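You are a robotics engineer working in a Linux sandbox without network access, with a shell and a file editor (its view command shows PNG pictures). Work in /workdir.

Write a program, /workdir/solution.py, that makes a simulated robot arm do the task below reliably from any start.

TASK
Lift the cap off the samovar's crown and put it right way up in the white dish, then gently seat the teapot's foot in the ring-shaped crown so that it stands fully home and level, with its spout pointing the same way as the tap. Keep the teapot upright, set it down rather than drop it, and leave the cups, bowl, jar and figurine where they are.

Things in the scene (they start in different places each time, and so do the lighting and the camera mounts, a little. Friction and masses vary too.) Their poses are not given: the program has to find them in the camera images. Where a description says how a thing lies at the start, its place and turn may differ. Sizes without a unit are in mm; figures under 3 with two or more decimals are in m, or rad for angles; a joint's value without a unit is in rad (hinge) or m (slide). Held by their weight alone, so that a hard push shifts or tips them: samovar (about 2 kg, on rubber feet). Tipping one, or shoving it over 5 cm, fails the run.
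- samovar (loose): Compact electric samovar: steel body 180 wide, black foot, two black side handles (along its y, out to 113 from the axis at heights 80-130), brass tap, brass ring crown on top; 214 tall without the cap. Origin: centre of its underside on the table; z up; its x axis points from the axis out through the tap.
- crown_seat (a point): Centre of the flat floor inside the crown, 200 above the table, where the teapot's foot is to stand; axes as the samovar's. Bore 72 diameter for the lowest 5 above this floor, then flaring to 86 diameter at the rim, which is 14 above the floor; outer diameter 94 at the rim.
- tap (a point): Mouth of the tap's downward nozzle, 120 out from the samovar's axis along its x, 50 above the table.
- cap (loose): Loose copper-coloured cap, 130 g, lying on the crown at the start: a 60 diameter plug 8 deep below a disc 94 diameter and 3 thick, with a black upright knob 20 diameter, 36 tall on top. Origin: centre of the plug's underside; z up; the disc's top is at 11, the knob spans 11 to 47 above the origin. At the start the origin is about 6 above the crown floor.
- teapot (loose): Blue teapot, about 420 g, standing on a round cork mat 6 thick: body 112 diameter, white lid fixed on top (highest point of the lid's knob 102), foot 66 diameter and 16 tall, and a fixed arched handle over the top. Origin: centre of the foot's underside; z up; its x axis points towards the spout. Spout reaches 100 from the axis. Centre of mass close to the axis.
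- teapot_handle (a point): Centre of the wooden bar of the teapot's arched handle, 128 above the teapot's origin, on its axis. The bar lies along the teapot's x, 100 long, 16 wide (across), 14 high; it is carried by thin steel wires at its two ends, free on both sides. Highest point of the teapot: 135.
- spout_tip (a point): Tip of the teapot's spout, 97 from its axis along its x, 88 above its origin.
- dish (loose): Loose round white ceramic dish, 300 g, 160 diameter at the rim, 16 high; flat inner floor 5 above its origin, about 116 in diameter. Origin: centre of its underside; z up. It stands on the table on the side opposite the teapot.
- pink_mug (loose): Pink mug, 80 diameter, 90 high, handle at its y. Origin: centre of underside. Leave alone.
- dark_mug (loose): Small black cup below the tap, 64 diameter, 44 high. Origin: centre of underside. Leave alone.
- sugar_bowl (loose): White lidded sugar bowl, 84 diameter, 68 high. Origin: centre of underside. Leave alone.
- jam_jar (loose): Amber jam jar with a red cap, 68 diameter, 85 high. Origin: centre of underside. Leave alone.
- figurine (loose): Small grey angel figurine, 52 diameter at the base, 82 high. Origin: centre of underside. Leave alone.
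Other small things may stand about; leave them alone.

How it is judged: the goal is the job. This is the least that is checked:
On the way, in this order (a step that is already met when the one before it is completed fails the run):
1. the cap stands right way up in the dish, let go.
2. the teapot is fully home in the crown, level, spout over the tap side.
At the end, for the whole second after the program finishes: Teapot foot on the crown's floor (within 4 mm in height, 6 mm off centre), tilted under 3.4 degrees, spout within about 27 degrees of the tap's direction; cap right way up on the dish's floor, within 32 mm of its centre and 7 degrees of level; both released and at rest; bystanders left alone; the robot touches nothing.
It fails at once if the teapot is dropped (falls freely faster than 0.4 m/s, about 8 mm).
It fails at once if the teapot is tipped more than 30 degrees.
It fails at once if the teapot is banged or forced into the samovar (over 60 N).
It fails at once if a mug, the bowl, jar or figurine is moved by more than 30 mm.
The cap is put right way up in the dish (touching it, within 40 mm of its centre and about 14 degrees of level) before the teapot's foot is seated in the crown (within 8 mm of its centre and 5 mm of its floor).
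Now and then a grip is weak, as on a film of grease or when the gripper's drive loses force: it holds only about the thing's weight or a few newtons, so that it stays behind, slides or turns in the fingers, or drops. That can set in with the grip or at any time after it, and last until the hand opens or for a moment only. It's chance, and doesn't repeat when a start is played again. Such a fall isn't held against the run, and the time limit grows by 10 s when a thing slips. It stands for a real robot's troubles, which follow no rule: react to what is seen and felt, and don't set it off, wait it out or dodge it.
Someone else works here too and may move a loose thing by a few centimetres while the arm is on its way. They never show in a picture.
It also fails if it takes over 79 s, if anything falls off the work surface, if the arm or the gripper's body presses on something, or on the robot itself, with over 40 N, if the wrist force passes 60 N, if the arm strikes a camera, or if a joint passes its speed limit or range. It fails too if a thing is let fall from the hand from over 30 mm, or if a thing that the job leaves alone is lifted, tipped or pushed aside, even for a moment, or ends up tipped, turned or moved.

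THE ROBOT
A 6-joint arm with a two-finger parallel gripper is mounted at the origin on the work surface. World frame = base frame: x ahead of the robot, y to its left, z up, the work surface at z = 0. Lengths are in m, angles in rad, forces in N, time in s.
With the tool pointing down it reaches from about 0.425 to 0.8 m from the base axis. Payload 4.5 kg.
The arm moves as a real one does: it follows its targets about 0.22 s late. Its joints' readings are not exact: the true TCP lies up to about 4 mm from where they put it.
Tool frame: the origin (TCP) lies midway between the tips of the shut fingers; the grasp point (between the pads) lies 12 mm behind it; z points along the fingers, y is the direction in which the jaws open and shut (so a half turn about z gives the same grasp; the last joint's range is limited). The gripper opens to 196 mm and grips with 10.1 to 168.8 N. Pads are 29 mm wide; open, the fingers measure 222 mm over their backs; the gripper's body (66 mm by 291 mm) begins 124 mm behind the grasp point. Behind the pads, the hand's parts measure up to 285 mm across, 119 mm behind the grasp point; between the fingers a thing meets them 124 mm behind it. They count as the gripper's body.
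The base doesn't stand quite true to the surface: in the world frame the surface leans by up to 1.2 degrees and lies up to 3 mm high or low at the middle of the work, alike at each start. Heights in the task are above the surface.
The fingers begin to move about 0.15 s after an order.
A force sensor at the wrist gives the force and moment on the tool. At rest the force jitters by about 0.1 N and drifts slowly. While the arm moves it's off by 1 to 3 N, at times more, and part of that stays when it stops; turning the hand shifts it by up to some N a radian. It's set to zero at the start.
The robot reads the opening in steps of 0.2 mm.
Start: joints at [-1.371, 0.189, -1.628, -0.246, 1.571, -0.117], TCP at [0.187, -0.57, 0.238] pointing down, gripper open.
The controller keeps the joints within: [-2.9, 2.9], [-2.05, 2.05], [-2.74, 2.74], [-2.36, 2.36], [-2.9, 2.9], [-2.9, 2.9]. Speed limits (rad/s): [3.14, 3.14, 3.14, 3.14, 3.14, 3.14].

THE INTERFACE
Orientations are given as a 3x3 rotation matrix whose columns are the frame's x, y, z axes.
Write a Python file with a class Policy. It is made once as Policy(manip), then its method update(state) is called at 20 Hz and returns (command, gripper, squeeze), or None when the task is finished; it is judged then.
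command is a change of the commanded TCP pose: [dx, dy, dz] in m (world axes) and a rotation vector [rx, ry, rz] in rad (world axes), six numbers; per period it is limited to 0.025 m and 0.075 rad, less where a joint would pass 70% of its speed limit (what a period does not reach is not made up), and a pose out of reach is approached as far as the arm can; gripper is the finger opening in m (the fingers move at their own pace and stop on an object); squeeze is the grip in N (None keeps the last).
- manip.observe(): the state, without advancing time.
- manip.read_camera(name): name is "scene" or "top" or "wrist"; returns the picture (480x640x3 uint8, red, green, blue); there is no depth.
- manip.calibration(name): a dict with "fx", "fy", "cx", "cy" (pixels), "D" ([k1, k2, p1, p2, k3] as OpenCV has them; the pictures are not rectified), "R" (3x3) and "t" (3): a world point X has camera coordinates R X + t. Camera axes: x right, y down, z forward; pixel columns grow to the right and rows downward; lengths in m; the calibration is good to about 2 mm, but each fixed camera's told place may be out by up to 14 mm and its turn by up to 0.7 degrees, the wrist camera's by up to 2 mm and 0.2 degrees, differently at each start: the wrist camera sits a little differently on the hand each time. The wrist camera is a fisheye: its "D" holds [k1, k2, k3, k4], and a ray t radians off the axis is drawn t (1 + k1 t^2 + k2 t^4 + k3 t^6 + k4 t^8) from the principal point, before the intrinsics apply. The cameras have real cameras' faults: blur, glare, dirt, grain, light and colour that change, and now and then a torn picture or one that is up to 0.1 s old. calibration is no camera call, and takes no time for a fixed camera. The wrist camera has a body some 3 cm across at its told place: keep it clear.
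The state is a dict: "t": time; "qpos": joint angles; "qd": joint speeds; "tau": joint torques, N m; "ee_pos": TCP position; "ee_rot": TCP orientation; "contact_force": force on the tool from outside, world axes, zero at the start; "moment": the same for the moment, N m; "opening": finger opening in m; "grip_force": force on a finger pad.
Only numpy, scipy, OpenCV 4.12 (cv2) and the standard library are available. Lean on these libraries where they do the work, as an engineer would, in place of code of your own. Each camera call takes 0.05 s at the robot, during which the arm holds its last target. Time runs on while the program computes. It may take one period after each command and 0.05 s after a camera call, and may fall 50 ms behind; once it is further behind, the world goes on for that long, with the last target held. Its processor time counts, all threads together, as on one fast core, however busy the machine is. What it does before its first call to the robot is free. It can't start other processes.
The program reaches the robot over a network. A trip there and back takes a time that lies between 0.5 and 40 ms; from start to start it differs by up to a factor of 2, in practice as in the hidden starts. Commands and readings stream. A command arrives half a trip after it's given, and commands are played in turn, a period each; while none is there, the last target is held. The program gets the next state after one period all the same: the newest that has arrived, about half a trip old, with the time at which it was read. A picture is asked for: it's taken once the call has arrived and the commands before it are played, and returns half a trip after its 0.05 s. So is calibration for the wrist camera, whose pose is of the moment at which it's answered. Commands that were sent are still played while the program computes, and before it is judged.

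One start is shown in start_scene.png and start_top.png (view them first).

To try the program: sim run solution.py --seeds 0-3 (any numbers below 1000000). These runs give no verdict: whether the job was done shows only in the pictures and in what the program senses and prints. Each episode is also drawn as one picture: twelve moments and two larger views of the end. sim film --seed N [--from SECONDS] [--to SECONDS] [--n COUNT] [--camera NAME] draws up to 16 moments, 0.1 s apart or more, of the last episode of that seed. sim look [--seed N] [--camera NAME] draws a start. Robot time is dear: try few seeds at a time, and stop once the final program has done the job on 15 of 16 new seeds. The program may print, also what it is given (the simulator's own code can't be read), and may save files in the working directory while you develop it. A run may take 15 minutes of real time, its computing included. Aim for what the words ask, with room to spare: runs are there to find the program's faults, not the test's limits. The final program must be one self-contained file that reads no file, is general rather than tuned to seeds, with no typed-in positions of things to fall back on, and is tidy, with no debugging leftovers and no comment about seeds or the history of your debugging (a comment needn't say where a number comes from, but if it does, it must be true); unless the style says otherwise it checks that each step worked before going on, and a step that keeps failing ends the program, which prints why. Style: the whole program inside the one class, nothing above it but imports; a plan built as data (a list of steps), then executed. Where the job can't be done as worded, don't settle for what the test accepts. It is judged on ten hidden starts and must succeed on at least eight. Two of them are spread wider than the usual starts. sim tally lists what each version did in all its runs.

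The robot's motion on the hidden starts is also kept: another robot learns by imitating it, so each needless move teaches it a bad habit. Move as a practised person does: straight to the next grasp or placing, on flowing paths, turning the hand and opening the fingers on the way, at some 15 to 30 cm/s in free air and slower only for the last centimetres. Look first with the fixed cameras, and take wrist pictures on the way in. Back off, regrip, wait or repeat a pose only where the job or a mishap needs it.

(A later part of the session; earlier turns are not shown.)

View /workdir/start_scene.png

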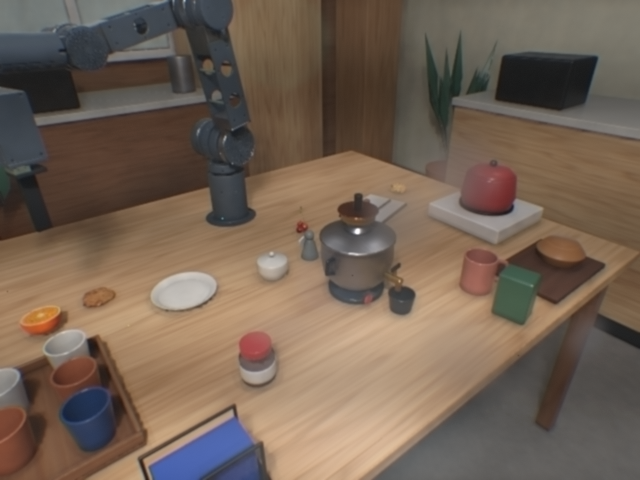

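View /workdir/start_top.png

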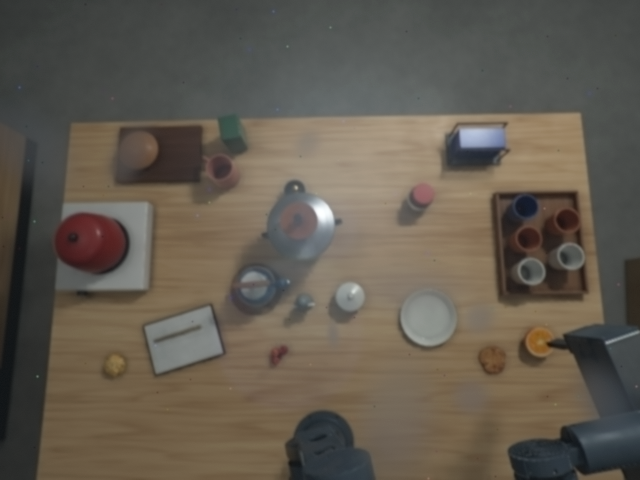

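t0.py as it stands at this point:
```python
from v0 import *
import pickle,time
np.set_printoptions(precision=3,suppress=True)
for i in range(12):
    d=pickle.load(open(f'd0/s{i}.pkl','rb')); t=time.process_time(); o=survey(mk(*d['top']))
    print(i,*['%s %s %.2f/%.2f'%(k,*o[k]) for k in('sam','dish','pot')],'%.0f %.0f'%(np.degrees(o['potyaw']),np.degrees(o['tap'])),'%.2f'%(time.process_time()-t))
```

```bash
cd /workdir; cat > solution.py <<'E'
from collections import Counter, deque
from types import SimpleNamespace

import cv2
import numpy as np
from scipy.interpolate import interp1d
from scipy.ndimage import uniform_filter1d
from scipy.optimize import least_squares
from scipy.spatial.transform import Rotation, Slerp


class Policy:
    """Puts the samovar's cap in the dish, then seats the teapot in the crown.

    The hand always points down; its pose is (x, y, z, yaw), the yaw unwrapped.
    A thing's pose is (x, y, z, yaw, tilt about x, tilt about y).
    Steps are generators that yield one robot command per period.
    """

    class Mishap(Exception):
        """A step did not work."""

    PERIOD = 0.05
    CRUISE = 0.28
    ACCEL = 0.6
    TURN_RATE = 1.15
    CREEP = 0.010
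    OPEN = 0.060
    INNER_REACH = 0.45
    WRIST_RANGE = 2.85
    ARM_OFFSET = 0.07    # of the TCP from the plane of the arm
    PICTURE_AGE = 0.042  # when the camera call returns
    CROWN_FLOOR = 0.200
    CROWN_RIM = 0.214
    DISH_FLOOR = 0.005
    CLUTTER = 0.10       # the small things on the table are lower than this

    # Visible circles (radius, height above the thing's origin).
    CIRCLES = {
        "samovar": [(0.090, 0.150), (0.047, 0.215)],
        "cap": [(0.0467, 0.011), (0.010, 0.047)],
        "dish": [(0.080, 0.016)],
        "teapot": [(0.056, 0.053), (0.038, 0.086)],
    }
    # Heights of the fingertips and of the thing's top, width between the pads, squeeze.
    GRIPS = {
        "cap": SimpleNamespace(tips=0.020, top=0.047, width=0.020, squeeze=30.0),
        "teapot": SimpleNamespace(tips=0.110, top=0.135, width=0.016, squeeze=45.0),
    }

    # ------------------------------------------------------------------ plan

    def __init__(self, manip):
        self.manip = manip
        self.plan = [
            # (title, action, arguments, index of the step to go back to after a mishap)
            ("survey the table", self._survey, (), 0),
            ("pick up the cap", self._pick, ("cap",), 1),
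            ("put the cap in the dish", self._place, ("cap", "dish"), 1),
            ("check the cap", self._check_cap, (), 1),
            ("pick up the teapot", self._pick, ("teapot",), 4),
            ("seat the teapot", self._place, ("teapot", "samovar"), 4),
            ("check the teapot", self._check_teapot, (), 4),
        ]
        self.history = deque(maxlen=12)
        self.cameras = {}
        self.poses = {}
        self.held = None     # name of the thing in the hand
        self.in_hand = None  # its origin relative to the TCP, in axes that turn with the hand
        self.astray = None   # name of a thing that has to be looked for again
        self.target = None
        self.speed = 0.0
        self.opening = self.OPEN
        self.squeeze = self.GRIPS["cap"].squeeze
        self.commands = self._execute()

    def update(self, state):
        self._record(state)
        if self.target is None:
            self.target = self._hand()
        return next(self.commands, None)

    def _execute(self):
        mishaps = Counter()
        index = 0
        while index < len(self.plan):
            title, action, arguments, back = self.plan[index]
            try:
                yield from action(*arguments)
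                print(f"{self.state['t']:.1f} s: {title}: done")
                index += 1
            except self.Mishap as why:
                print(f"{self.state['t']:.1f} s: {title}: {why}")
                mishaps[index] += 1
                if mishaps[index] == 4:
                    print(f"Giving up: '{title}' keeps failing.")
                    return
                index, self.speed = back, 0.0
                yield self._command(self.target)

    # ----------------------------------------------------------------- steps

    def _survey(self):
        """Finds the things roughly in the overhead picture."""
        if not self.cameras:
            self.cameras["top"] = self.manip.calibration("top")
            wrist = self.manip.calibration("wrist")
            self.cameras["wrist"] = dict(wrist, R=wrist["R"] @ self.state["ee_rot"],
                                         t=wrist["R"] @ self.state["ee_pos"] + wrist["t"])
        view = self._picture("top")
        for name, height in (("samovar", 0.0), ("dish", 0.0), ("teapot", 0.006)):
            self.poses[name] = self._detect(view, name, height)
            if self.poses[name] is None:
                raise self.Mishap(f"the {name} is not to be seen")
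        self.poses["samovar"][3] = self._tap_direction(view, self.poses["samovar"])
        self.poses["teapot"][3] = self._spout_direction(view, self.poses["teapot"])
        self.poses["cap"] = self.poses["samovar"] + [0, 0, self.CROWN_FLOOR + 0.006, 0, 0, 0]
        yield from ()

    def _pick(self, name):
        """Comes down on the thing from above and shuts the fingers on it."""
        if self.held == name:
            return
        grip = self.GRIPS[name]
        self.opening, self.squeeze = self.OPEN, grip.squeeze
        if self.astray == name:
            yield from self._find_again(name)
        yaw = self._teapot_grip_yaw() if name == "teapot" else self._cap_grip_yaw()

        def goal():
            pose = self.poses[name]
            turn = self._wrap(pose[3] - yaw, np.pi) if name == "teapot" else 0.0
            point = self._to_world(pose, [0, 0, grip.tips])
            return np.r_[point, self._reachable_yaw(point, yaw + turn)]

        yield from self._approach(name, goal, gap=grip.top - grip.tips + 0.006, end_speed=0.08)
        if (yield from self._lower(goal, feel=False)):
            yield from self._rise(0.05)
            raise self.Mishap("the fingers met something on the way down")
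        self.opening = 0.0
        yield from self._wait(lambda: self.state["opening"] < grip.width + 0.002
                              and self.state["grip_force"] > 0.6 * grip.squeeze, 1.2)
        if abs(self.state["opening"] - grip.width) > 0.004:
            yield from self._release()
            yield from self._rise(0.07)
            self.astray = name
            raise self.Mishap("the fingers did not shut on it properly")
        self.held = name
        self.in_hand = self._relative(self._hand(), self.poses[name])
        self.in_hand[3] -= self._wrap(self.in_hand[3], np.pi)

    def _place(self, name, support):
        """Carries the held thing over its support, sets it down by feel and lets go."""
        dish_yaw = self._dish_yaw()

        def goal():
            pose = self.poses[support]
            if support == "dish":
                spot, yaw = self._dish_spot(), dish_yaw
            else:
                spot = pose[:3] + [0, 0, self.CROWN_FLOOR]
                yaw = self._reachable_yaw(spot, self._unwound_yaw(spot, pose[3] - self.in_hand[3]))
            return np.r_[spot - Rotation.from_euler("z", yaw).apply(self.in_hand[:3]), yaw]

        yield from self._approach(support, goal, gap=0.024, end_speed=0.045)
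        touched = yield from self._lower(goal, feel=True)
        excess = self._hand()[2] - goal()[2]
        if not touched or excess > 0.008:
            yield from self._rise(0.04)
            raise self.Mishap(f"it is {excess * 1000:.0f} mm off the height at which it should stand")
        self.poses[name] = self._absolute(self._hand(), self.in_hand)
        yield from self._release()

    def _check_cap(self):
        """Looks back at the cap while the hand leaves."""
        yield from self._rise(0.055, end_speed=0.2)
        cap = self._locate(self._picture("wrist"), "cap", self.poses["cap"], 0.03)
        dish = self.poses["dish"]
        if cap is None or np.linalg.norm(cap[:2] - dish[:2]) > 0.027:
            self.astray = "cap"
            raise self.Mishap("it does not stand in the middle of the dish")
        self.poses["cap"] = cap

    def _check_teapot(self):
        """Lifts the hand clear and looks at how the teapot stands."""
        yield from self._rise(0.06)
        yield from self._wait(lambda: self.target[2] - self._hand()[2] < 0.003, 0.5)
        for _ in range(2):
            view = self._picture("wrist")
            teapot = self._locate(view, "teapot", self.poses["teapot"], 0.02, tilting=True)
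            if teapot is None:
                continue
            error = teapot - self.poses["samovar"] - [0, 0, self.CROWN_FLOOR, 0, 0, 0]
            if (np.linalg.norm(error[:2]) < 0.007 and abs(error[2]) < 0.008
                    and abs(self._wrap(error[3])) < 0.25 and np.linalg.norm(error[4:]) < 0.06):
                return
        self.astray = "teapot"
        raise self.Mishap("it does not stand home, level and along the tap")

    def _find_again(self, name):
        """Looks for a thing that is not where it should be."""
        raise self.Mishap("lost")

    # ------------------------------------------------------ choice of poses

    def _unwound_yaw(self, point, yaw):
        """The yaw, give or take whole turns, that winds the last joint least."""
        middle = self._base_angle(point)
        return middle + self._wrap(yaw - middle)

    def _reachable_yaw(self, point, yaw):
        middle = self._base_angle(point)
        return np.clip(yaw, middle - self.WRIST_RANGE, middle + self.WRIST_RANGE)

    def _base_angle(self, point):
        return np.arctan2(point[1], point[0]) - np.arcsin(self.ARM_OFFSET / np.hypot(*point[:2]))

    def _teapot_grip_yaw(self):
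        """Of the two ways to hold the bar, the one with least turning that suits both ends.

        Where neither does, the hand stops a little short of the bar's direction,
        and the shutting pads square the teapot up on its mat.
        """
        teapot, samovar = self.poses["teapot"], self.poses["samovar"]
        options = []
        for flip in (0.0, np.pi):
            pick = self._unwound_yaw(teapot, teapot[3] + flip)
            seat = self._unwound_yaw(samovar, samovar[3] + flip)
            cost = (abs(pick - self.target[3]) + abs(seat - pick)
                    + 100 * abs(pick - self._reachable_yaw(teapot, pick))
                    + 400 * abs(seat - self._reachable_yaw(samovar, seat)))
            options.append((cost, pick))
        return min(options)[1]

    def _cap_grip_yaw(self):
        """The knob is round, so the turn towards the dish is shared between both moves."""
        if self.poses["cap"][2] < self.CLUTTER:
            return self._low_yaw(self.poses["cap"], self.target[3])
        return (self.target[3] + self._dish_yaw()) / 2

    def _dish_yaw(self):
        return self._low_yaw(self.poses["dish"], self._teapot_grip_yaw())

    def _low_yaw(self, point, next_yaw):
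        """A yaw for work at table height: the wide hand turns its flat side to the samovar."""
        dx, dy = point[:2] - self.poses["samovar"][:2]
        yaws = self._base_angle(point) + np.linspace(-2.6, 2.6, 105)
        skew = abs(self._wrap(yaws - np.arctan2(dy, dx), np.pi))
        cost = 1.2 * abs(yaws - self.target[3]) + abs(next_yaw - yaws) + 0.5 * skew
        return yaws[np.argmin(np.where(skew < 0.4, cost, np.inf))]

    def _dish_spot(self):
        """The middle of the dish's floor, or a little further out if the samovar is close."""
        away = np.r_[(self.poses["dish"] - self.poses["samovar"])[:2], 0]
        distance = np.linalg.norm(away)
        shift = np.clip(0.18 - distance, 0, 0.018)
        return self.poses["dish"][:3] + [0, 0, self.DISH_FLOOR] + shift * away / distance

    # ---------------------------------------------------------------- motion

    def _approach(self, name, goal, gap, end_speed):
        """Sweeps to `gap` above goal(), correcting the aim with wrist pictures of `name`.

        The hand goes past the end of the sweep only once two pictures agree, the last from close by.
        """
        planned = goal()
        path, limit, length = self._route(planned + [0, 0, gap, 0], end_speed)
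        along, shift, drift = 0.0, np.zeros(4), np.zeros(4)
        sightings, close_looks, next_look, sure = [], 0, 0.0, False
        while True:
            self._check_hold()
            miss = goal() - planned - shift
            ready = sure and np.linalg.norm(miss[:2]) < 0.003
            if ready and along >= length and np.linalg.norm((goal() - self._hand())[:2]) < 0.005:
                return
            look = (not sure and length - along < 0.13 and self.state["t"] >= next_look
                    and (length - along < 0.03 or self._in_sight(name)))
            span = self.PERIOD * (2 if look else 1)  # the target stands still during a picture
            self.speed = min(self.speed + self.ACCEL * self.PERIOD, limit(along))
            if not ready:
                self.speed = min(self.speed, np.sqrt(self.ACCEL * (length - along)))
            along = min(along + self.speed * span, length)
            drift += 0.6 * (np.clip(6 * miss, [-0.12] * 3 + [-0.6], [0.12] * 3 + [0.6]) - drift)
            shift += drift * self.PERIOD
            yield self._command(path(along) + shift)
            if look:
                close = length - along < 0.03
                sure = self._sight(name, sightings) and close
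                next_look = self.state["t"] + 0.24
                close_looks += close
                if close_looks == 8 and not sure:
                    self.astray = name
                    raise self.Mishap(f"the {name} is not clearly seen")

    def _route(self, end, end_speed):
        """Up, across and down with rounded corners.

        Returns the pose and the speed limit as functions of distance, and the length.
        """
        start = self.target
        hang = -self.in_hand[2] if self.held else 0.0
        line = np.linspace(start[:2], end[:2], 30)
        across = np.linalg.norm(end[:2] - start[:2])
        corners, straight = [], []
        if across > 0.06 or start[2] < end[2] - 0.005:
            top = max(end[2] + (0.05 if self.held else 0.075), self.CLUTTER + 0.06 + hang)
            if np.linalg.norm(line - self.poses["samovar"][:2], axis=1).min() < 0.16:
                top = max(top, self.CROWN_RIM + 0.035 + hang)
            if self.held or start[2] < self.CROWN_RIM + 0.02:
                top = max(top, start[2] + 0.035)
                corners.append(np.r_[start[:2], top])
                straight.append(max(0.015, self.CLUTTER + hang - start[2]))
            corners.append(np.r_[end[:2], top])
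            straight.append(max(0.02, self.CLUTTER + 0.02 + hang - end[2]))
        polygon = np.array([start[:3], *corners, end[:3] - [0, 0, 1e-4]])
        legs = np.diff(polygon, axis=0)
        sizes = np.linalg.norm(legs, axis=1) + 1e-9
        blends = np.minimum(sizes / 2, 0.15)
        if corners:
            blends[-1] = sizes[-1] - straight[-1]
        if len(corners) == 2:
            blends[0] = sizes[0] - straight[0]
        cuts = legs * (blends / sizes)[:, None]
        u = np.linspace(0, 1, 60)[:, None]
        arcs = [corner - (1 - u) ** 2 * cuts[i] + u ** 2 * cuts[i + 1] for i, corner in enumerate(corners)]
        points = np.vstack([polygon[0], *arcs, polygon[-1]])
        distance = self._arc_length(points)
        points = interp1d(distance, points, axis=0)(np.linspace(0, distance[-1], 200))

        # Bow outwards where the straight line would come too near the base.
        if across > 0.06:
            share = np.linalg.norm(points[:, :2] - start[:2], axis=1) / across
            bow = share * (1 - share)
            radius = np.linalg.norm(points[:, :2], axis=1)
            lack = min(self.INNER_REACH, radius[0], radius[-1]) - radius
            points[:, :2] *= (1 + max(0.0, (lack / (bow + 1e-3)).max()) * bow / radius)[:, None]
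        distance = self._arc_length(points)
        length = distance[-1]

        # Turn between the straight ends.
        first = straight[0] if len(corners) == 2 else 0.0
        last = length - (straight[-1] + 0.02 if corners else 0.0)
        share = np.clip((distance - first) / (last - first), 0, 1)
        turned = np.cumsum(np.minimum(1, 5 * np.minimum(share, 1 - share)))
        yaw = start[3] + (end[3] - start[3]) * turned / turned[-1]

        heading = np.gradient(points, distance, axis=0)
        curvature = uniform_filter1d(np.linalg.norm(np.gradient(heading, distance, axis=0), axis=1), 3)
        limit = np.min([np.full_like(distance, self.CRUISE),
                        np.sqrt(1.0 / (abs(curvature) + 1e-6)),
                        self.TURN_RATE / (abs(np.gradient(yaw, distance)) + 1e-6),
                        end_speed + 1.6 * (length - distance)], axis=0)
        energy = limit ** 2 + 2 * self.ACCEL * distance
        limit = np.sqrt(abs(np.minimum.accumulate(energy[::-1])[::-1] - 2 * self.ACCEL * distance))
        return interp1d(distance, np.c_[points, yaw], axis=0), interp1d(distance, limit), length

    def _lower(self, goal, feel):
        """Goes straight down to goal(); returns whether something was touched.

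        With `feel` it creeps on until the support takes the load, giving way to sideways forces.
        """
        end = goal()
        floor = end[2] - (0.012 if feel else 0.0)
        rest = np.median([state["contact_force"] for state in list(self.history)[-5:]], axis=0)
        nudges = 0
        while self.target[2] > floor + 1e-5:
            self._check_hold()
            force = self.state["contact_force"] - rest
            sideways = np.linalg.norm(force[:2])
            if force[2] > (2.5 if feel else 8.0):
                self.speed = 0.0
                height = self._hand()[2]
                on_flare = feel and height > end[2] + 0.002 and sideways > max(1.2, 0.25 * force[2])
                if not on_flare or nudges == 20:
                    yield self._command(np.r_[self.target[:2], height, self.target[3]])
                    return True
                nudges += 1
                end[:2] += 0.0007 * force[:2] / sideways
                yield self._command(np.r_[end[:2], height, end[3]])
                continue
            rest += 0.08 * force
            left = max(self.target[2] - end[2], 0.0)
            limit = min(4 * (left - 0.001), 0.045) if feel else min(np.sqrt(self.ACCEL * left), 0.08)
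            self.speed = min(self.speed + self.ACCEL * self.PERIOD, max(limit * (nudges == 0), self.CREEP))
            pose = self.target + 0.3 * (end - self.target)
            pose[2] = max(self.target[2] - self.speed * self.PERIOD, floor)
            yield self._command(pose)
        self.speed = 0.0
        return False

    def _rise(self, height, end_speed=0.0):
        top = self.target[2] + height
        while (left := top - self.target[2]) > 1e-5:
            self.speed = min(self.speed + self.ACCEL * self.PERIOD, np.sqrt(end_speed ** 2 + self.ACCEL * left))
            step = self.speed * self.PERIOD
            yield self._command(self.target + [0, 0, step if end_speed else min(step, left), 0])

    def _release(self):
        self.held, self.opening = None, max(self.OPEN, self.state["opening"] + 0.02)
        free = self.state["opening"] + 0.008
        yield from self._wait(lambda: self.state["opening"] > free, 1.5)

    def _wait(self, condition, timeout):
        deadline = self.state["t"] + timeout
        while self.state["t"] < deadline and not condition():
            yield self._command(self.target)

    def _check_hold(self):
        if self.held and self.state["opening"] < self.GRIPS[self.held].width / 2:
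            name = self.astray = self.held
            self.poses[name] = self._absolute(self._hand(), self.in_hand)
            self.held = None
            raise self.Mishap(f"the {name} slipped out of the fingers")

    def _command(self, pose):
        """The command towards a hand pose, kept small enough to be played in full."""
        step = pose - self.target
        step[:3] /= max(1.0, np.linalg.norm(step[:3]) / 0.02)
        step[3] = np.clip(step[3], -0.062, 0.062)
        self.target = self.target + step
        return np.r_[step[:3], 0, 0, step[3]], self.opening, self.squeeze

    # --------------------------------------------------------------- cameras

    def _record(self, state):
        self.state = state
        if not self.history or state["t"] > self.history[-1]["t"]:
            self.history.append(state)

    def _picture(self, camera):
        image = self.manip.read_camera(camera)
        self._record(self.manip.observe())
        view = self._viewpoint(camera)
        view.image = cv2.log(cv2.GaussianBlur(image.astype(np.float32), (0, 0), 0.8) + 20)
        return view

    def _viewpoint(self, camera):
        """A camera's geometry, and the hand's pose, at the moment of exposure."""
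        told = self.cameras[camera]
        view = SimpleNamespace(wrist=camera == "wrist", R=told["R"], t=told["t"], D=np.asarray(told["D"]),
                               K=np.array([[told["fx"], 0, told["cx"]], [0, told["fy"], told["cy"]], [0, 0, 1]]))
        if view.wrist:
            times, places, turns = zip(*((s["t"], s["ee_pos"], s["ee_rot"]) for s in self.history))
            moment = max(times[-1] - self.PICTURE_AGE, times[0])
            view.tool = Slerp(times, Rotation.from_matrix(turns))(moment).as_matrix()
            view.hand = np.r_[interp1d(times, places, axis=0)(moment), self._yaw_of(view.tool)]
            view.R = told["R"] @ view.tool.T
            view.t = told["t"] - view.R @ view.hand[:3]
        view.eye = -view.R.T @ view.t
        return view

    @staticmethod
    def _project(view, points):
        local = (points @ view.R.T + view.t).reshape(-1, 1, 3)
        lens = cv2.fisheye if view.wrist else cv2
        pixels = lens.projectPoints(local, np.zeros(3), np.zeros(3), view.K, view.D)[0]
        return pixels.reshape(*points.shape[:-1], 2)

    @staticmethod
    def _sample(view, pixels):
        return cv2.remap(view.image, pixels.astype(np.float32), None, cv2.INTER_LINEAR,
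                         borderMode=cv2.BORDER_REPLICATE)

    def _plan_view(self, view, corner, cell, size, height):
        """The picture redrawn on a level grid: columns along x, rows along y."""
        to_ray = np.c_[view.R[:, :2] * cell, view.R @ np.r_[corner, height] + view.t]
        lens = cv2.fisheye if view.wrist else cv2
        maps = lens.initUndistortRectifyMap(view.K, view.D, np.linalg.inv(to_ray), np.eye(3), size, cv2.CV_32FC1)
        return self._sample(view, cv2.merge(maps))

    def _around(self, view, pose, yaws, points):
        """Colours at a thing's points for each yaw that it might have."""
        turns = Rotation.from_euler("z", yaws[:, None]).as_matrix()
        return self._sample(view, self._project(view, pose[:3] + np.asarray(points) @ turns.transpose(0, 2, 1)))

    def _unhidden(self, view, name, points):
        """Which points are in the picture and behind neither the hand nor its load."""
        pixels = self._project(view, points)
        seen = np.all((pixels > 8) & (pixels < [632, 472]), axis=1)
        if not view.wrist:
            return seen
        half = self.state["opening"] / 2
        boxes = [([-0.2, -0.3, -0.3], [0.037, 0.3, -0.130]),
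                 ([-0.017, half - 0.003, -0.14], [0.017, half + 0.020, 0.002]),
                 ([-0.017, -half - 0.020, -0.14], [0.017, 0.003 - half, 0.002])]
        eye, rays = (view.eye - view.hand[:3]) @ view.tool, (points - view.eye) @ view.tool
        for box in boxes:
            crossings = (np.array(box)[:, None] - eye) / (rays + 1e-12)
            enter, leave = crossings.min(0).max(1), crossings.max(0).min(1)
            seen &= np.maximum(enter, 0) > np.minimum(leave, 1)
        if self.held not in (None, name):
            radius, height = self.CIRCLES[self.held][0]
            crossing = eye + rays * ((-self.in_hand[2] - height - eye[2]) / rays[:, 2:])
            seen &= np.linalg.norm(crossing[:, :2], axis=1) > radius + 0.005
        return seen

    # ------------------------------------------------------------ perception

    def _in_sight(self, name):
        view, pose = self._viewpoint("wrist"), self.poses[name]
        points = self._to_world(pose, self._outline(view, name, pose)[0])
        return self._unhidden(view, name, points).mean() > 0.5

    def _sight(self, name, sightings):
        """Updates a thing's pose from a wrist picture; True if it bears out the picture before."""
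        view = self._picture("wrist")
        if self.held:
            load = self._locate(view, self.held, self._absolute(view.hand, self.in_hand), 0.008)
            if load is not None:
                self.in_hand[:3] = self._relative(view.hand, load)[:3]
        pose = self._locate(view, name, self.poses[name], 0.07)
        if pose is None:
            return False
        sightings.append(pose)
        self.poses[name] = pose.copy()
        self.poses[name][2] = np.median([seen[2] for seen in sightings])
        return len(sightings) > 1 and np.linalg.norm((pose - sightings[-2])[:3]) < 0.005

    def _detect(self, view, name, height):
        """Searches the arm's whole reach for a thing by its circles and its colours."""
        corner, cell, size = np.array([0.15, -0.63]), 0.003, (260, 420)
        score, plans = self._circle_score(view, name, corner, cell, size, height)
        blue = [plan[..., 2] - plan[..., 0] for plan in plans]
        wood = np.median(blue[0])

        def mean(image, inner, outer):
            radius = np.hypot(*self._offsets(outer / cell)) * cell
            band = (radius >= inner) & (radius <= outer)
            return cv2.filter2D(image, -1, band / band.sum())

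        if name == "samovar":
            steel = mean(blue[0], 0.060, 0.084)
            contrast = np.minimum(steel - wood, steel - mean(blue[1], 0.015, 0.042))
        elif name == "teapot":
            glaze, red = mean(blue[0], 0.040, 0.052), [plan[..., 0] for plan in plans]
            contrast = np.min([glaze - wood, 2 * (glaze - mean(blue[1], 0, 0.032)),
                               mean(red[1], 0, 0.032) - mean(red[0], 0.040, 0.052)], axis=0)
        elif name == "cap":
            contrast = np.minimum(wood - mean(blue[0], 0.018, 0.042) + 0.1,
                                  mean(plans[0][..., 0], 0.018, 0.042) - mean(plans[1][..., 0], 0, 0.008))
        else:
            contrast = 2 * (mean(blue[0], 0, 0.07) - wood)
        score += 2 * np.clip(contrast, -0.15, 0.15)
        places = corner + cell * np.dstack(np.meshgrid(*map(np.arange, size)))
        score[abs(np.linalg.norm(places, axis=2) - 0.6) > 0.24] = 0
        _, best, _, (column, row) = cv2.minMaxLoc(score)
        return np.r_[places[row, column], height, 0, 0, 0] if best > 0.55 else None

    def _circle_score(self, view, name, corner, cell, size, height):
        """For each place on a grid, how well the picture's edges run along the thing's circles."""
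        scores, plans = [], []
        for radius, above in self.CIRCLES[name]:
            plan = self._plan_view(view, corner, cell, size, height + above)
            dx, dy = cv2.Sobel(plan, -1, 1, 0, scale=1 / 8), cv2.Sobel(plan, -1, 0, 1, scale=1 / 8)
            xx, yy, xy = (cv2.transform(product, np.ones((1, 3))) for product in (dx * dx, dy * dy, dx * dy))
            strength = xx + yy + 0.03 ** 2
            x, y = self._offsets(radius / cell + 2)
            ring = np.exp(-(np.hypot(x, y) - radius / cell) ** 2)
            kernel = ring / ring.sum() * np.exp(2j * np.arctan2(y, x))
            scores.append(cv2.filter2D((xx - yy) / strength, -1, kernel.real)
                          + cv2.filter2D(2 * xy / strength, -1, kernel.imag))
            plans.append(plan)
        weights = np.sqrt([radius for radius, _ in self.CIRCLES[name]])
        return np.average(scores, axis=0, weights=weights), plans

    def _tap_direction(self, view, pose):
        """From the two black handles, and the dark tap and cup square to them."""
        yaws = np.radians(np.arange(-180, 180, 2.0))
        tap = self._around(view, pose, yaws, [(r, 0, 0.045) for r in (0.112, 0.12, 0.13, 0.14)]).mean((1, 2))
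        sides = self._around(view, pose, yaws, [(0, s * r, 0.125) for s in (-1, 1)
                                                for r in (0.1, 0.105, 0.11)]).mean((1, 2))
        return yaws[np.argmax(np.roll(sides, 5) + np.roll(sides, -5) - 2 * sides - 0.5 * tap)]

    def _spout_direction(self, view, pose):
        """Where a narrow blue part sticks out of the body."""
        yaws = np.radians(np.arange(-180, 180, 3.0))
        colours = self._around(view, pose, yaws, [(0.07, 0, 0.06), (0.076, 0, 0.068), (0.083, 0, 0.078),
                                                  (0.09, 0, 0.085)]).mean(1)
        blue = colours[:, 2] - 1.3 * colours[:, 0]
        return yaws[np.argmax(blue - np.maximum(np.roll(blue, 6), np.roll(blue, -6)))]

    def _bar_direction(self, view, pose):
        """The teapot's yaw, near the one in `pose`, from the long edges of its bar."""
        yaws = pose[3] + np.radians(np.arange(-40, 41, 1.0))
        points = [(x, side * y, 0.133) for side in (-1, 1) for y in (0.005, 0.012)
                  for x in np.linspace(-0.046, 0.046, 16)]
        colours = self._around(view, pose, yaws, points).reshape(len(yaws), 2, 2, -1, 3)
        steps = np.linalg.norm(colours[:, :, 0] - colours[:, :, 1], axis=-1)
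        return yaws[np.argmax(np.minimum(steps, 0.4).mean((1, 2)))]

    def _locate(self, view, name, guess, reach, tilting=False):
        """A thing's exact pose within `reach` of a guess, or None if it is not there."""
        cell = 0.002
        inner, half = int(reach / cell), int((reach + self.CIRCLES[name][0][0]) / cell) + 4
        score, _ = self._circle_score(view, name, guess[:2] - half * cell, cell, (2 * half + 1,) * 2, guess[2])
        window = slice(half - inner, half + inner + 1)
        pose = np.r_[guess[:4], 0, 0]
        pose[:2] += cell * (np.array(cv2.minMaxLoc(score[window, window])[3]) - inner)
        free = [0, 1, 2]
        if name == "teapot" and name != self.held:
            pose[3] = self._bar_direction(view, pose)
            free += [3]
        pose, support = self._fit(view, name, pose, free + [4, 5] * tilting)
        return pose if support > 0.5 and abs(pose[2] - guess[2]) < 0.025 else None

    def _outline(self, view, name, pose):
        """Points on a thing's edges, and the edges' directions, in its own frame."""
        points, tangents = [], []
        for index, (radius, height) in enumerate(self.CIRCLES[name]):
            angles = np.linspace(0, 2 * np.pi, int(20 + 700 * radius), endpoint=False)
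            circle = np.c_[np.cos(angles), np.sin(angles), np.zeros_like(angles)]
            if name == "teapot" and index == 0:
                # The body is a flattened ball, whose outline depends on the line of sight.
                flattening = np.array([1, 1, 0.85])
                sight = Rotation.from_euler("z", -pose[3]).apply(view.eye - pose[:3] - [0, 0, height])
                circle = Rotation.align_vectors(sight / flattening, [0, 0, 1])[0].apply(circle) * flattening
            points.append(radius * circle + [0, 0, height])
            tangents.append(np.roll(circle, -1, axis=0) - np.roll(circle, 1, axis=0))
        if name == "teapot":
            for side in (-1, 1):
                points += [[(x, side * 0.008, 0.132) for x in np.linspace(-0.045, 0.045, 16)],
                           [(side * 0.05, y, 0.134) for y in np.linspace(-0.004, 0.004, 5)]]
                tangents += [[(1, 0, 0)] * 16, [(0, 1, 0)] * 5]
        return np.vstack(points), np.vstack(tangents)

    def _fit(self, view, name, pose, free):
        """Pulls the outline onto the picture's edges; returns the pose and the share that fits."""
        points, tangents = self._outline(view, name, pose)
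        seen = self._unhidden(view, name, self._to_world(pose, points))
        if seen.mean() < 0.2:
            return pose, 0.0
        points, tangents, pose = points[seen], tangents[seen], pose.copy()

        def misfit(values):
            pose[free] = values
            return ((self._project(view, self._to_world(pose, points)) - edges) * normals).sum(1)

        for search in (6.0, 3.0):
            pixels = self._project(view, self._to_world(pose, points))
            ahead = self._project(view, self._to_world(pose, points + 1e-3 * tangents)) - pixels
            normals = ahead[:, ::-1] * [1, -1] / np.linalg.norm(ahead, axis=1, keepdims=True)
            offsets = np.arange(-search - 1, search + 1.1, 0.25)
            profiles = self._sample(view, pixels[:, None] + normals[:, None] * offsets[:, None])
            steps = np.linalg.norm(profiles[:, 6:] - profiles[:, :-6], axis=2)
            peaks = steps[:, 1:-1] * (steps[:, 1:-1] >= np.maximum(steps[:, :-2], steps[:, 2:]))
            offsets = offsets[4:-4]
            best = np.argmax(peaks * np.exp(-(offsets / search) ** 2), axis=1)
            edges = pixels + normals * offsets[best, None]
            result = least_squares(misfit, pose[free], loss="cauchy", f_scale=search / 6, x_scale="jac",
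                                   ftol=1e-3, max_nfev=12)
            pose[free] = result.x
        return pose, np.mean((abs(result.fun) < 1.0) & (peaks[np.arange(len(best)), best] > 0.04))

    # -------------------------------------------------------------- geometry

    def _hand(self):
        return np.r_[self.state["ee_pos"], self._yaw_of(self.state["ee_rot"])]

    def _yaw_of(self, tool):
        wound = self.state["qpos"][0] - self.state["qpos"][5]
        return wound + self._wrap(np.arctan2(tool[1, 0], tool[0, 0]) - wound)

    @staticmethod
    def _to_world(pose, points):
        return Rotation.from_euler("zxy", pose[3:]).apply(points) + pose[:3]

    @staticmethod
    def _relative(hand, pose):
        return np.r_[Rotation.from_euler("z", -hand[3]).apply(pose[:3] - hand[:3]), pose[3] - hand[3]]

    @staticmethod
    def _absolute(hand, relative):
        return np.r_[hand[:3] + Rotation.from_euler("z", hand[3]).apply(relative[:3]), hand[3] + relative[3], 0, 0]

    @staticmethod
    def _wrap(angle, period=2 * np.pi):
        return (angle + period / 2) % period - period / 2

    @staticmethod
    def _arc_length(points):
        return np.r_[0, np.cumsum(np.linalg.norm(np.diff(points, axis=0), axis=1) + 1e-9)]

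    @staticmethod
    def _offsets(radius):
        steps = np.arange(-int(radius) - 1, int(radius) + 2)
        return np.meshgrid(steps, steps)
E
cat > hooks.py <<'E'

import pickle, time, traceback
_P=Policy
class Policy(_P):
    def __init__(s,m):
        super().__init__(m); s.L=dict(st=[],views=[],loc=[]); np.set_printoptions(precision=4,suppress=True,linewidth=170)
    def update(s,st):
        t=time.process_time()
        try: r=super().update(st)
        except Exception: print(traceback.format_exc()); r=None
        s.L['st'].append(dict(st,target=s.target.copy(),held=s.held,cpu=time.process_time()-t))
        if r is None or (st['t']>70 and len(s.L['st'])%40==0): s.dump()
        return r
    def dump(s):
        s.L['poses']=s.poses
        pickle.dump(s.L,open('/workdir/logs/%s.pkl'%s.tag,'wb'))
    def _picture(s,c):
        rc=s.manip.read_camera; box=[]
        m=s.manip
        s.manip=SimpleNamespace(read_camera=lambda n:(box.append(rc(n)),box[0])[1],observe=m.observe)
        v=super()._picture(c); s.manip=m
        if not s.L['views']:
            s.tag='%d'%(abs(s.cameras['top']['t'][0])*1e7); print('tag',s.tag)
        d=dict(vars(v)); del d['image']; d.update(raw=box[0],state=s.state); s.L['views'].append(d)
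        return v
    def _fit(s,*a):
        r=super()._fit(*a); s.last=r; return r
    def _locate(s,view,name,guess,reach,tilting=False):
        r=super()._locate(view,name,guess,reach,tilting)
        s.L['loc'].append(dict(v=len(s.L['views'])-1,name=name,guess=guess.copy(),reach=reach,tilting=tilting,pose=s.last[0].copy(),sup=s.last[1],ok=r is not None,held=s.held,in_hand=None if s.in_hand is None else s.in_hand.copy()))
        return r
    def _lower(s,goal,feel):
        r=yield from super()._lower(goal,feel)
        if feel: print('  touch',r,(s._hand()-goal())*1000,'inhand',s.in_hand)
        return r
E
cat > run.sh <<'E'
#!/bin/bash
# run.sh seeds [extra hooks]
cd /workdir; mkdir -p logs; cat solution.py hooks.py $2 > dev.py; sim run dev.py --seeds $1 | tee last.txt | grep -v "tag \|: done$" | sed 's/peaks (forces.*limit)://'
awk '/^seed [0-9]+:/{s=$2; sub(":","",s)} /^ *tag /{print $2, s}' last.txt | while read t s; do [ -f logs/$t.pkl ] && mv logs/$t.pkl logs/s$s.pkl; done; cat last.txt >> all.txt
E
mkdir -p tops; for s in $(seq 12 59); do f=$(sim look --seed $s --camera top | awk '{print $2}'); mv $f tops/$s.png; done
cat > t2.py <<'E'
from solution import *
import pickle,time
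cs=[pickle.load(open(f'd0/s{i}.pkl','rb'))['top'] for i in range(12)]
nom=dict(cs[0][1]);nom['R']=Rotation.from_matrix([c[1]['R'] for c in cs]).mean().as_matrix();nom['t']=np.mean([c[1]['t'] for c in cs],0)
cs+=[(cv2.imread(f'tops/{i}.png')[:,:,::-1].copy(),nom) for i in range(12,60)]
mm=cv2.minMaxLoc;sc=[]
def spy(S):
    r=mm(S);T=S.copy();cv2.circle(T,r[3],14,0,-1);sc.append('%.2f/%.2f'%(r[1],T.max()));return r
cv2.minMaxLoc=spy;L=[]
for i,(im,c) in enumerate(cs):
    p=Policy(SimpleNamespace(read_camera=lambda n:im,observe=lambda:{'t':0}));p.cameras['top']=c;sc.clear();t=time.process_time()
    try: list(p._survey())
    except Exception as e: print(i,e,sc);continue
    print(i,*sc,'%.2f'%(time.process_time()-t),*[p.poses[n][[0,1,3]].round(2) for n in('samovar','dish','teapot')]);v=p._viewpoint('top');o=im[:,:,::-1].copy()
    for n,h,l in(('samovar',.15,.14),('dish',.016,.001),('teapot',.088,.14)):
        u=p._project(v,p._to_world(p.poses[n],[[0,0,h],[l*.8,0,h],[l*1.2,0,h]])).astype(int);cv2.circle(o,tuple(u[0]),2,(0,255,0),-1);cv2.line(o,tuple(u[1]),tuple(u[2]),(0,0,255),2)
    L.append(o[160:350,130:490])
cv2.imwrite('m.png',np.vstack([np.hstack(L[i:i+5]) for i in range(0,len(L)//5*5,5)]))
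E
python3 t2.py
```

View /workdir/m.png

```text
0 0.85/0.56 1.21/0.92 0.92/0.40 0.12 [ 0.55  0.07 -0.14] [0.61 0.4  0.  ] [ 0.46 -0.25  2.72]
1 1.08/0.53 1.18/0.91 0.91/0.52 0.12 [0.6  0.02 0.42] [ 0.39 -0.34  0.  ] [0.51 0.34 2.2 ]
2 0.99/0.62 1.22/0.90 1.00/0.43 0.11 [ 0.61 -0.01  0.03] [0.53 0.34 0.  ] [ 0.52 -0.21  2.57]
3 1.00/0.52 1.10/0.90 0.99/0.56 0.11 [0.5  0.01 0.07] [0.56 0.22 0.  ] [ 0.49 -0.23  2.88]
4 1.04/0.45 1.19/1.01 1.02/0.63 0.11 [ 0.62 -0.07  1.01] [ 0.48 -0.33  0.  ] [0.51 0.18 1.31]
5 1.04/0.52 1.24/0.79 0.87/0.51 0.11 [ 0.58 -0.08 -0.21] [ 0.41 -0.18  0.  ] [0.46 0.3  2.46]
6 1.03/0.51 1.11/0.95 0.89/0.52 0.11 [ 0.52 -0.08 -0.1 ] [ 0.49 -0.39  0.  ] [0.52 0.34 2.51]
7 0.99/0.49 1.20/0.85 0.91/0.57 0.12 [ 0.59 -0.04  2.9 ] [ 0.44 -0.17  0.  ] [0.45 0.29 2.36]
8 1.08/0.39 1.14/1.00 1.01/0.53 0.11 [0.58 0.05 0.24] [ 0.45 -0.32  0.  ] [0.46 0.27 0.68]
9 1.02/0.48 1.12/0.78 0.90/0.47 0.11 [0.58 0.04 0.24] [0.51 0.27 0.  ] [ 0.55 -0.21  0.79]
10 1.01/0.48 1.19/0.90 0.90/0.59 0.11 [ 0.57 -0.04  1.43] [0.47 0.27 0.  ] [ 0.4  -0.31  0.58]
11 0.98/0.51 1.17/0.82 0.71/0.47 0.11 [ 0.54 -0.01 -0.42] [0.5  0.26 0.  ] [ 0.46 -0.35 -2.46]
12 1.07/0.45 1.25/0.84 0.93/0.40 0.11 [0.52 0.13 1.05] [0.53 0.38 0.  ] [ 0.55 -0.3   1.88]
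13 1.03/0.62 1.22/0.85 0.92/0.50 0.11 [ 0.64  0.1  -0.21] [0.56 0.27 0.  ] [ 0.44 -0.28 -0.26]
14 0.99/0.45 1.24/0.94 0.92/0.56 0.11 [ 0.65 -0.07  2.83] [0.6 0.4 0. ] [ 0.42 -0.33 -3.09]
15 1.10/0.41 1.25/0.84 0.89/0.50 0.10 [ 0.63  0.12 -0.45] [0.58 0.37 0.  ] [ 0.45 -0.3   0.94]
16 0.97/0.54 1.21/0.91 0.91/0.54 0.11 [0.5  0.03 1.22] [0.52 0.25 0.  ] [ 0.49 -0.37  0.1 ]
17 1.04/0.44 1.24/0.82 0.98/0.50 0.11 [ 0.53 -0.1  -0.14] [0.54 0.24 0.  ] [ 0.46 -0.33 -1.62]
18 1.03/0.49 1.22/0.87 0.87/0.49 0.11 [ 0.61  0.06 -0.42] [ 0.54 -0.28  0.  ] [ 0.55  0.29 -2.93]
19 0.97/0.52 1.22/0.95 0.99/0.56 0.11 [ 0.51 -0.04 -0.38] [ 0.5  -0.27  0.  ] [ 0.56  0.3  -1.62]
20 1.05/0.49 1.19/0.86 1.01/0.50 0.11 [0.55 0.08 0.  ] [ 0.42 -0.22  0.  ] [0.44 0.3  0.89]
21 1.03/0.64 1.21/0.97 0.96/0.52 0.11 [ 0.61  0.11 -0.38] [0.49 0.3  0.  ] [ 0.53 -0.3   1.68]
22 1.01/0.57 1.14/0.89 0.97/0.43 0.11 [ 0.56 -0.05 -1.85] [0.59 0.33 0.  ] [ 0.56 -0.24 -0.16]
23 1.07/0.44 1.24/0.89 0.93/0.58 0.12 [ 0.56  0.13 -0.38] [ 0.54 -0.24  0.  ] [0.54 0.32 2.72]
24 1.02/0.47 1.22/0.90 0.76/0.53 0.11 [0.53 0.04 1.75] [ 0.42 -0.2   0.  ] [0.51 0.26 2.41]
25 0.96/0.46 1.16/0.96 0.97/0.59 0.12 [ 0.56 -0.13  3.07] [0.52 0.21 0.  ] [ 0.37 -0.39  2.04]
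26 1.05/0.58 1.22/0.94 0.76/0.52 0.11 [ 0.52 -0.14  0.17] [0.51 0.26 0.  ] [ 0.39 -0.37  2.62]
27 0.99/0.44 1.22/0.78 0.96/0.53 0.11 [ 0.63 -0.    2.97] [ 0.54 -0.23  0.  ] [0.5  0.24 0.73]
28 1.09/0.51 1.23/0.94 0.97/0.43 0.12 [ 0.56  0.12 -0.45] [0.6  0.32 0.  ] [ 0.41 -0.3  -0.99]
29 1.07/0.43 1.16/0.96 0.94/0.55 0.11 [ 0.52  0.09 -0.21] [ 0.41 -0.42  0.  ] [0.48 0.34 1.31]
30 1.02/0.46 1.25/0.93 0.91/0.47 0.11 [0.5  0.1  1.43] [0.56 0.4  0.  ] [ 0.43 -0.28  0.63]
31 0.98/0.49 1.25/0.79 0.70/0.52 0.12 [ 0.62 -0.15 -0.03] [0.53 0.21 0.  ] [ 0.49 -0.32  1.15]
32 1.01/0.58 1.24/0.86 0.90/0.44 0.12 [ 0.56  0.05 -1.57] [ 0.49 -0.18  0.  ] [0.56 0.23 0.42]
33 1.07/0.41 1.22/0.86 0.91/0.47 0.11 [ 0.58 -0.09 -0.24] [ 0.43 -0.36  0.  ] [ 0.46  0.27 -1.31]
34 1.03/0.44 1.19/0.96 0.64/0.55 0.12 [0.54 0.06 1.5 ] [0.59 0.27 0.  ] [ 0.4  -0.19  0.31]
35 1.07/0.49 1.25/0.86 0.87/0.42 0.12 [ 0.54 -0.07  0.35] [0.53 0.22 0.  ] [ 0.44 -0.36  2.57]
36 0.95/0.49 1.20/0.87 0.87/0.51 0.12 [ 0.52 -0.06  3.04] [ 0.54 -0.28  0.  ] [0.42 0.29 0.21]
37 0.91/0.42 1.09/0.84 0.86/0.57 0.12 [0.59 0.08 0.17] [0.48 0.32 0.  ] [ 0.36 -0.41  2.57]
38 1.06/0.45 1.10/0.78 0.94/0.48 0.12 [ 0.61 -0.12  0.14] [ 0.37 -0.38  0.  ] [ 0.45  0.3  -2.41]
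39 the teapot is not to be seen ['0.91/0.49', '1.25/0.74', '0.51/0.48']
40 1.05/0.45 1.22/0.87 0.81/0.44 0.12 [ 0.59 -0.04 -0.38] [ 0.43 -0.29  0.  ] [ 0.43  0.28 -0.21]
41 0.98/0.43 1.24/0.89 0.83/0.61 0.12 [ 0.61  0.12 -2.83] [0.5  0.37 0.  ] [ 0.59 -0.23 -2.2 ]
42 1.02/0.49 1.13/0.95 0.83/0.67 0.11 [ 0.54  0.08 -3.  ] [ 0.52 -0.22  0.  ] [ 0.59  0.32 -1.31]
43 1.07/0.44 1.22/0.99 0.90/0.58 0.11 [ 0.54 -0.03  0.31] [0.53 0.18 0.  ] [ 0.4  -0.34  2.57]
44 1.03/0.74 1.12/0.98 0.94/0.45 0.11 [ 0.53  0.02 -2.69] [ 0.45 -0.28  0.  ] [0.5  0.3  0.58]
45 1.09/0.43 1.20/0.82 0.88/0.49 0.12 [ 0.56 -0.13  0.31] [ 0.48 -0.32  0.  ] [ 0.59  0.28 -1.05]
46 1.02/0.51 1.11/0.97 0.91/0.51 0.11 [ 0.59 -0.15  0.14] [0.6  0.36 0.  ] [ 0.5  -0.34  0.16]
47 1.00/0.54 1.12/0.96 0.90/0.56 0.12 [ 0.53  0.06 -0.31] [0.39 0.18 0.  ] [ 0.49 -0.41 -2.67]
48 1.06/0.59 1.23/0.85 0.86/0.46 0.11 [ 0.6  -0.05 -0.21] [ 0.58 -0.38  0.  ] [ 0.44  0.26 -0.16]
49 1.03/0.60 1.18/0.98 0.89/0.53 0.11 [ 0.52  0.09 -1.64] [0.55 0.29 0.  ] [ 0.57 -0.22  1.52]
50 1.06/0.40 1.16/0.94 0.97/0.53 0.11 [0.53 0.05 0.42] [ 0.36 -0.27  0.  ] [ 0.55  0.27 -2.83]
51 1.05/0.50 1.20/0.85 0.91/0.56 0.11 [ 0.55 -0.13 -0.28] [ 0.33 -0.29  0.  ] [ 0.56  0.15 -1.41]
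52 1.04/0.45 1.16/0.80 0.97/0.47 0.11 [0.55 0.07 0.91] [ 0.45 -0.25  0.  ] [0.48 0.34 2.3 ]
53 1.01/0.53 1.23/0.79 0.86/0.48 0.11 [0.49 0.14 1.78] [ 0.53 -0.18  0.  ] [ 0.44  0.33 -0.52]
54 1.03/0.47 1.21/0.82 0.92/0.43 0.11 [0.57 0.06 0.07] [0.55 0.33 0.  ] [ 0.44 -0.37  1.78]
55 1.01/0.47 1.24/0.83 0.97/0.48 0.11 [ 0.56 -0.04 -0.24] [ 0.39 -0.32  0.  ] [0.57 0.3  0.79]
56 1.00/0.32 1.14/0.93 0.84/0.46 0.11 [ 0.57  0.02 -1.19] [ 0.62 -0.28  0.  ] [0.5  0.33 0.63]
57 1.06/0.43 1.24/0.86 0.90/0.46 0.11 [0.56 0.03 1.54] [ 0.4  -0.35  0.  ] [ 0.52  0.23 -3.14]
58 1.00/0.60 1.22/0.94 0.85/0.46 0.11 [ 0.6  -0.08  0.  ] [ 0.46 -0.37  0.  ] [ 0.53  0.26 -3.14]
59 0.90/0.54 1.17/0.81 0.89/0.51 0.12 [ 0.56 -0.07  3.04] [0.52 0.34 0.  ] [ 0.43 -0.31  0.05]
```

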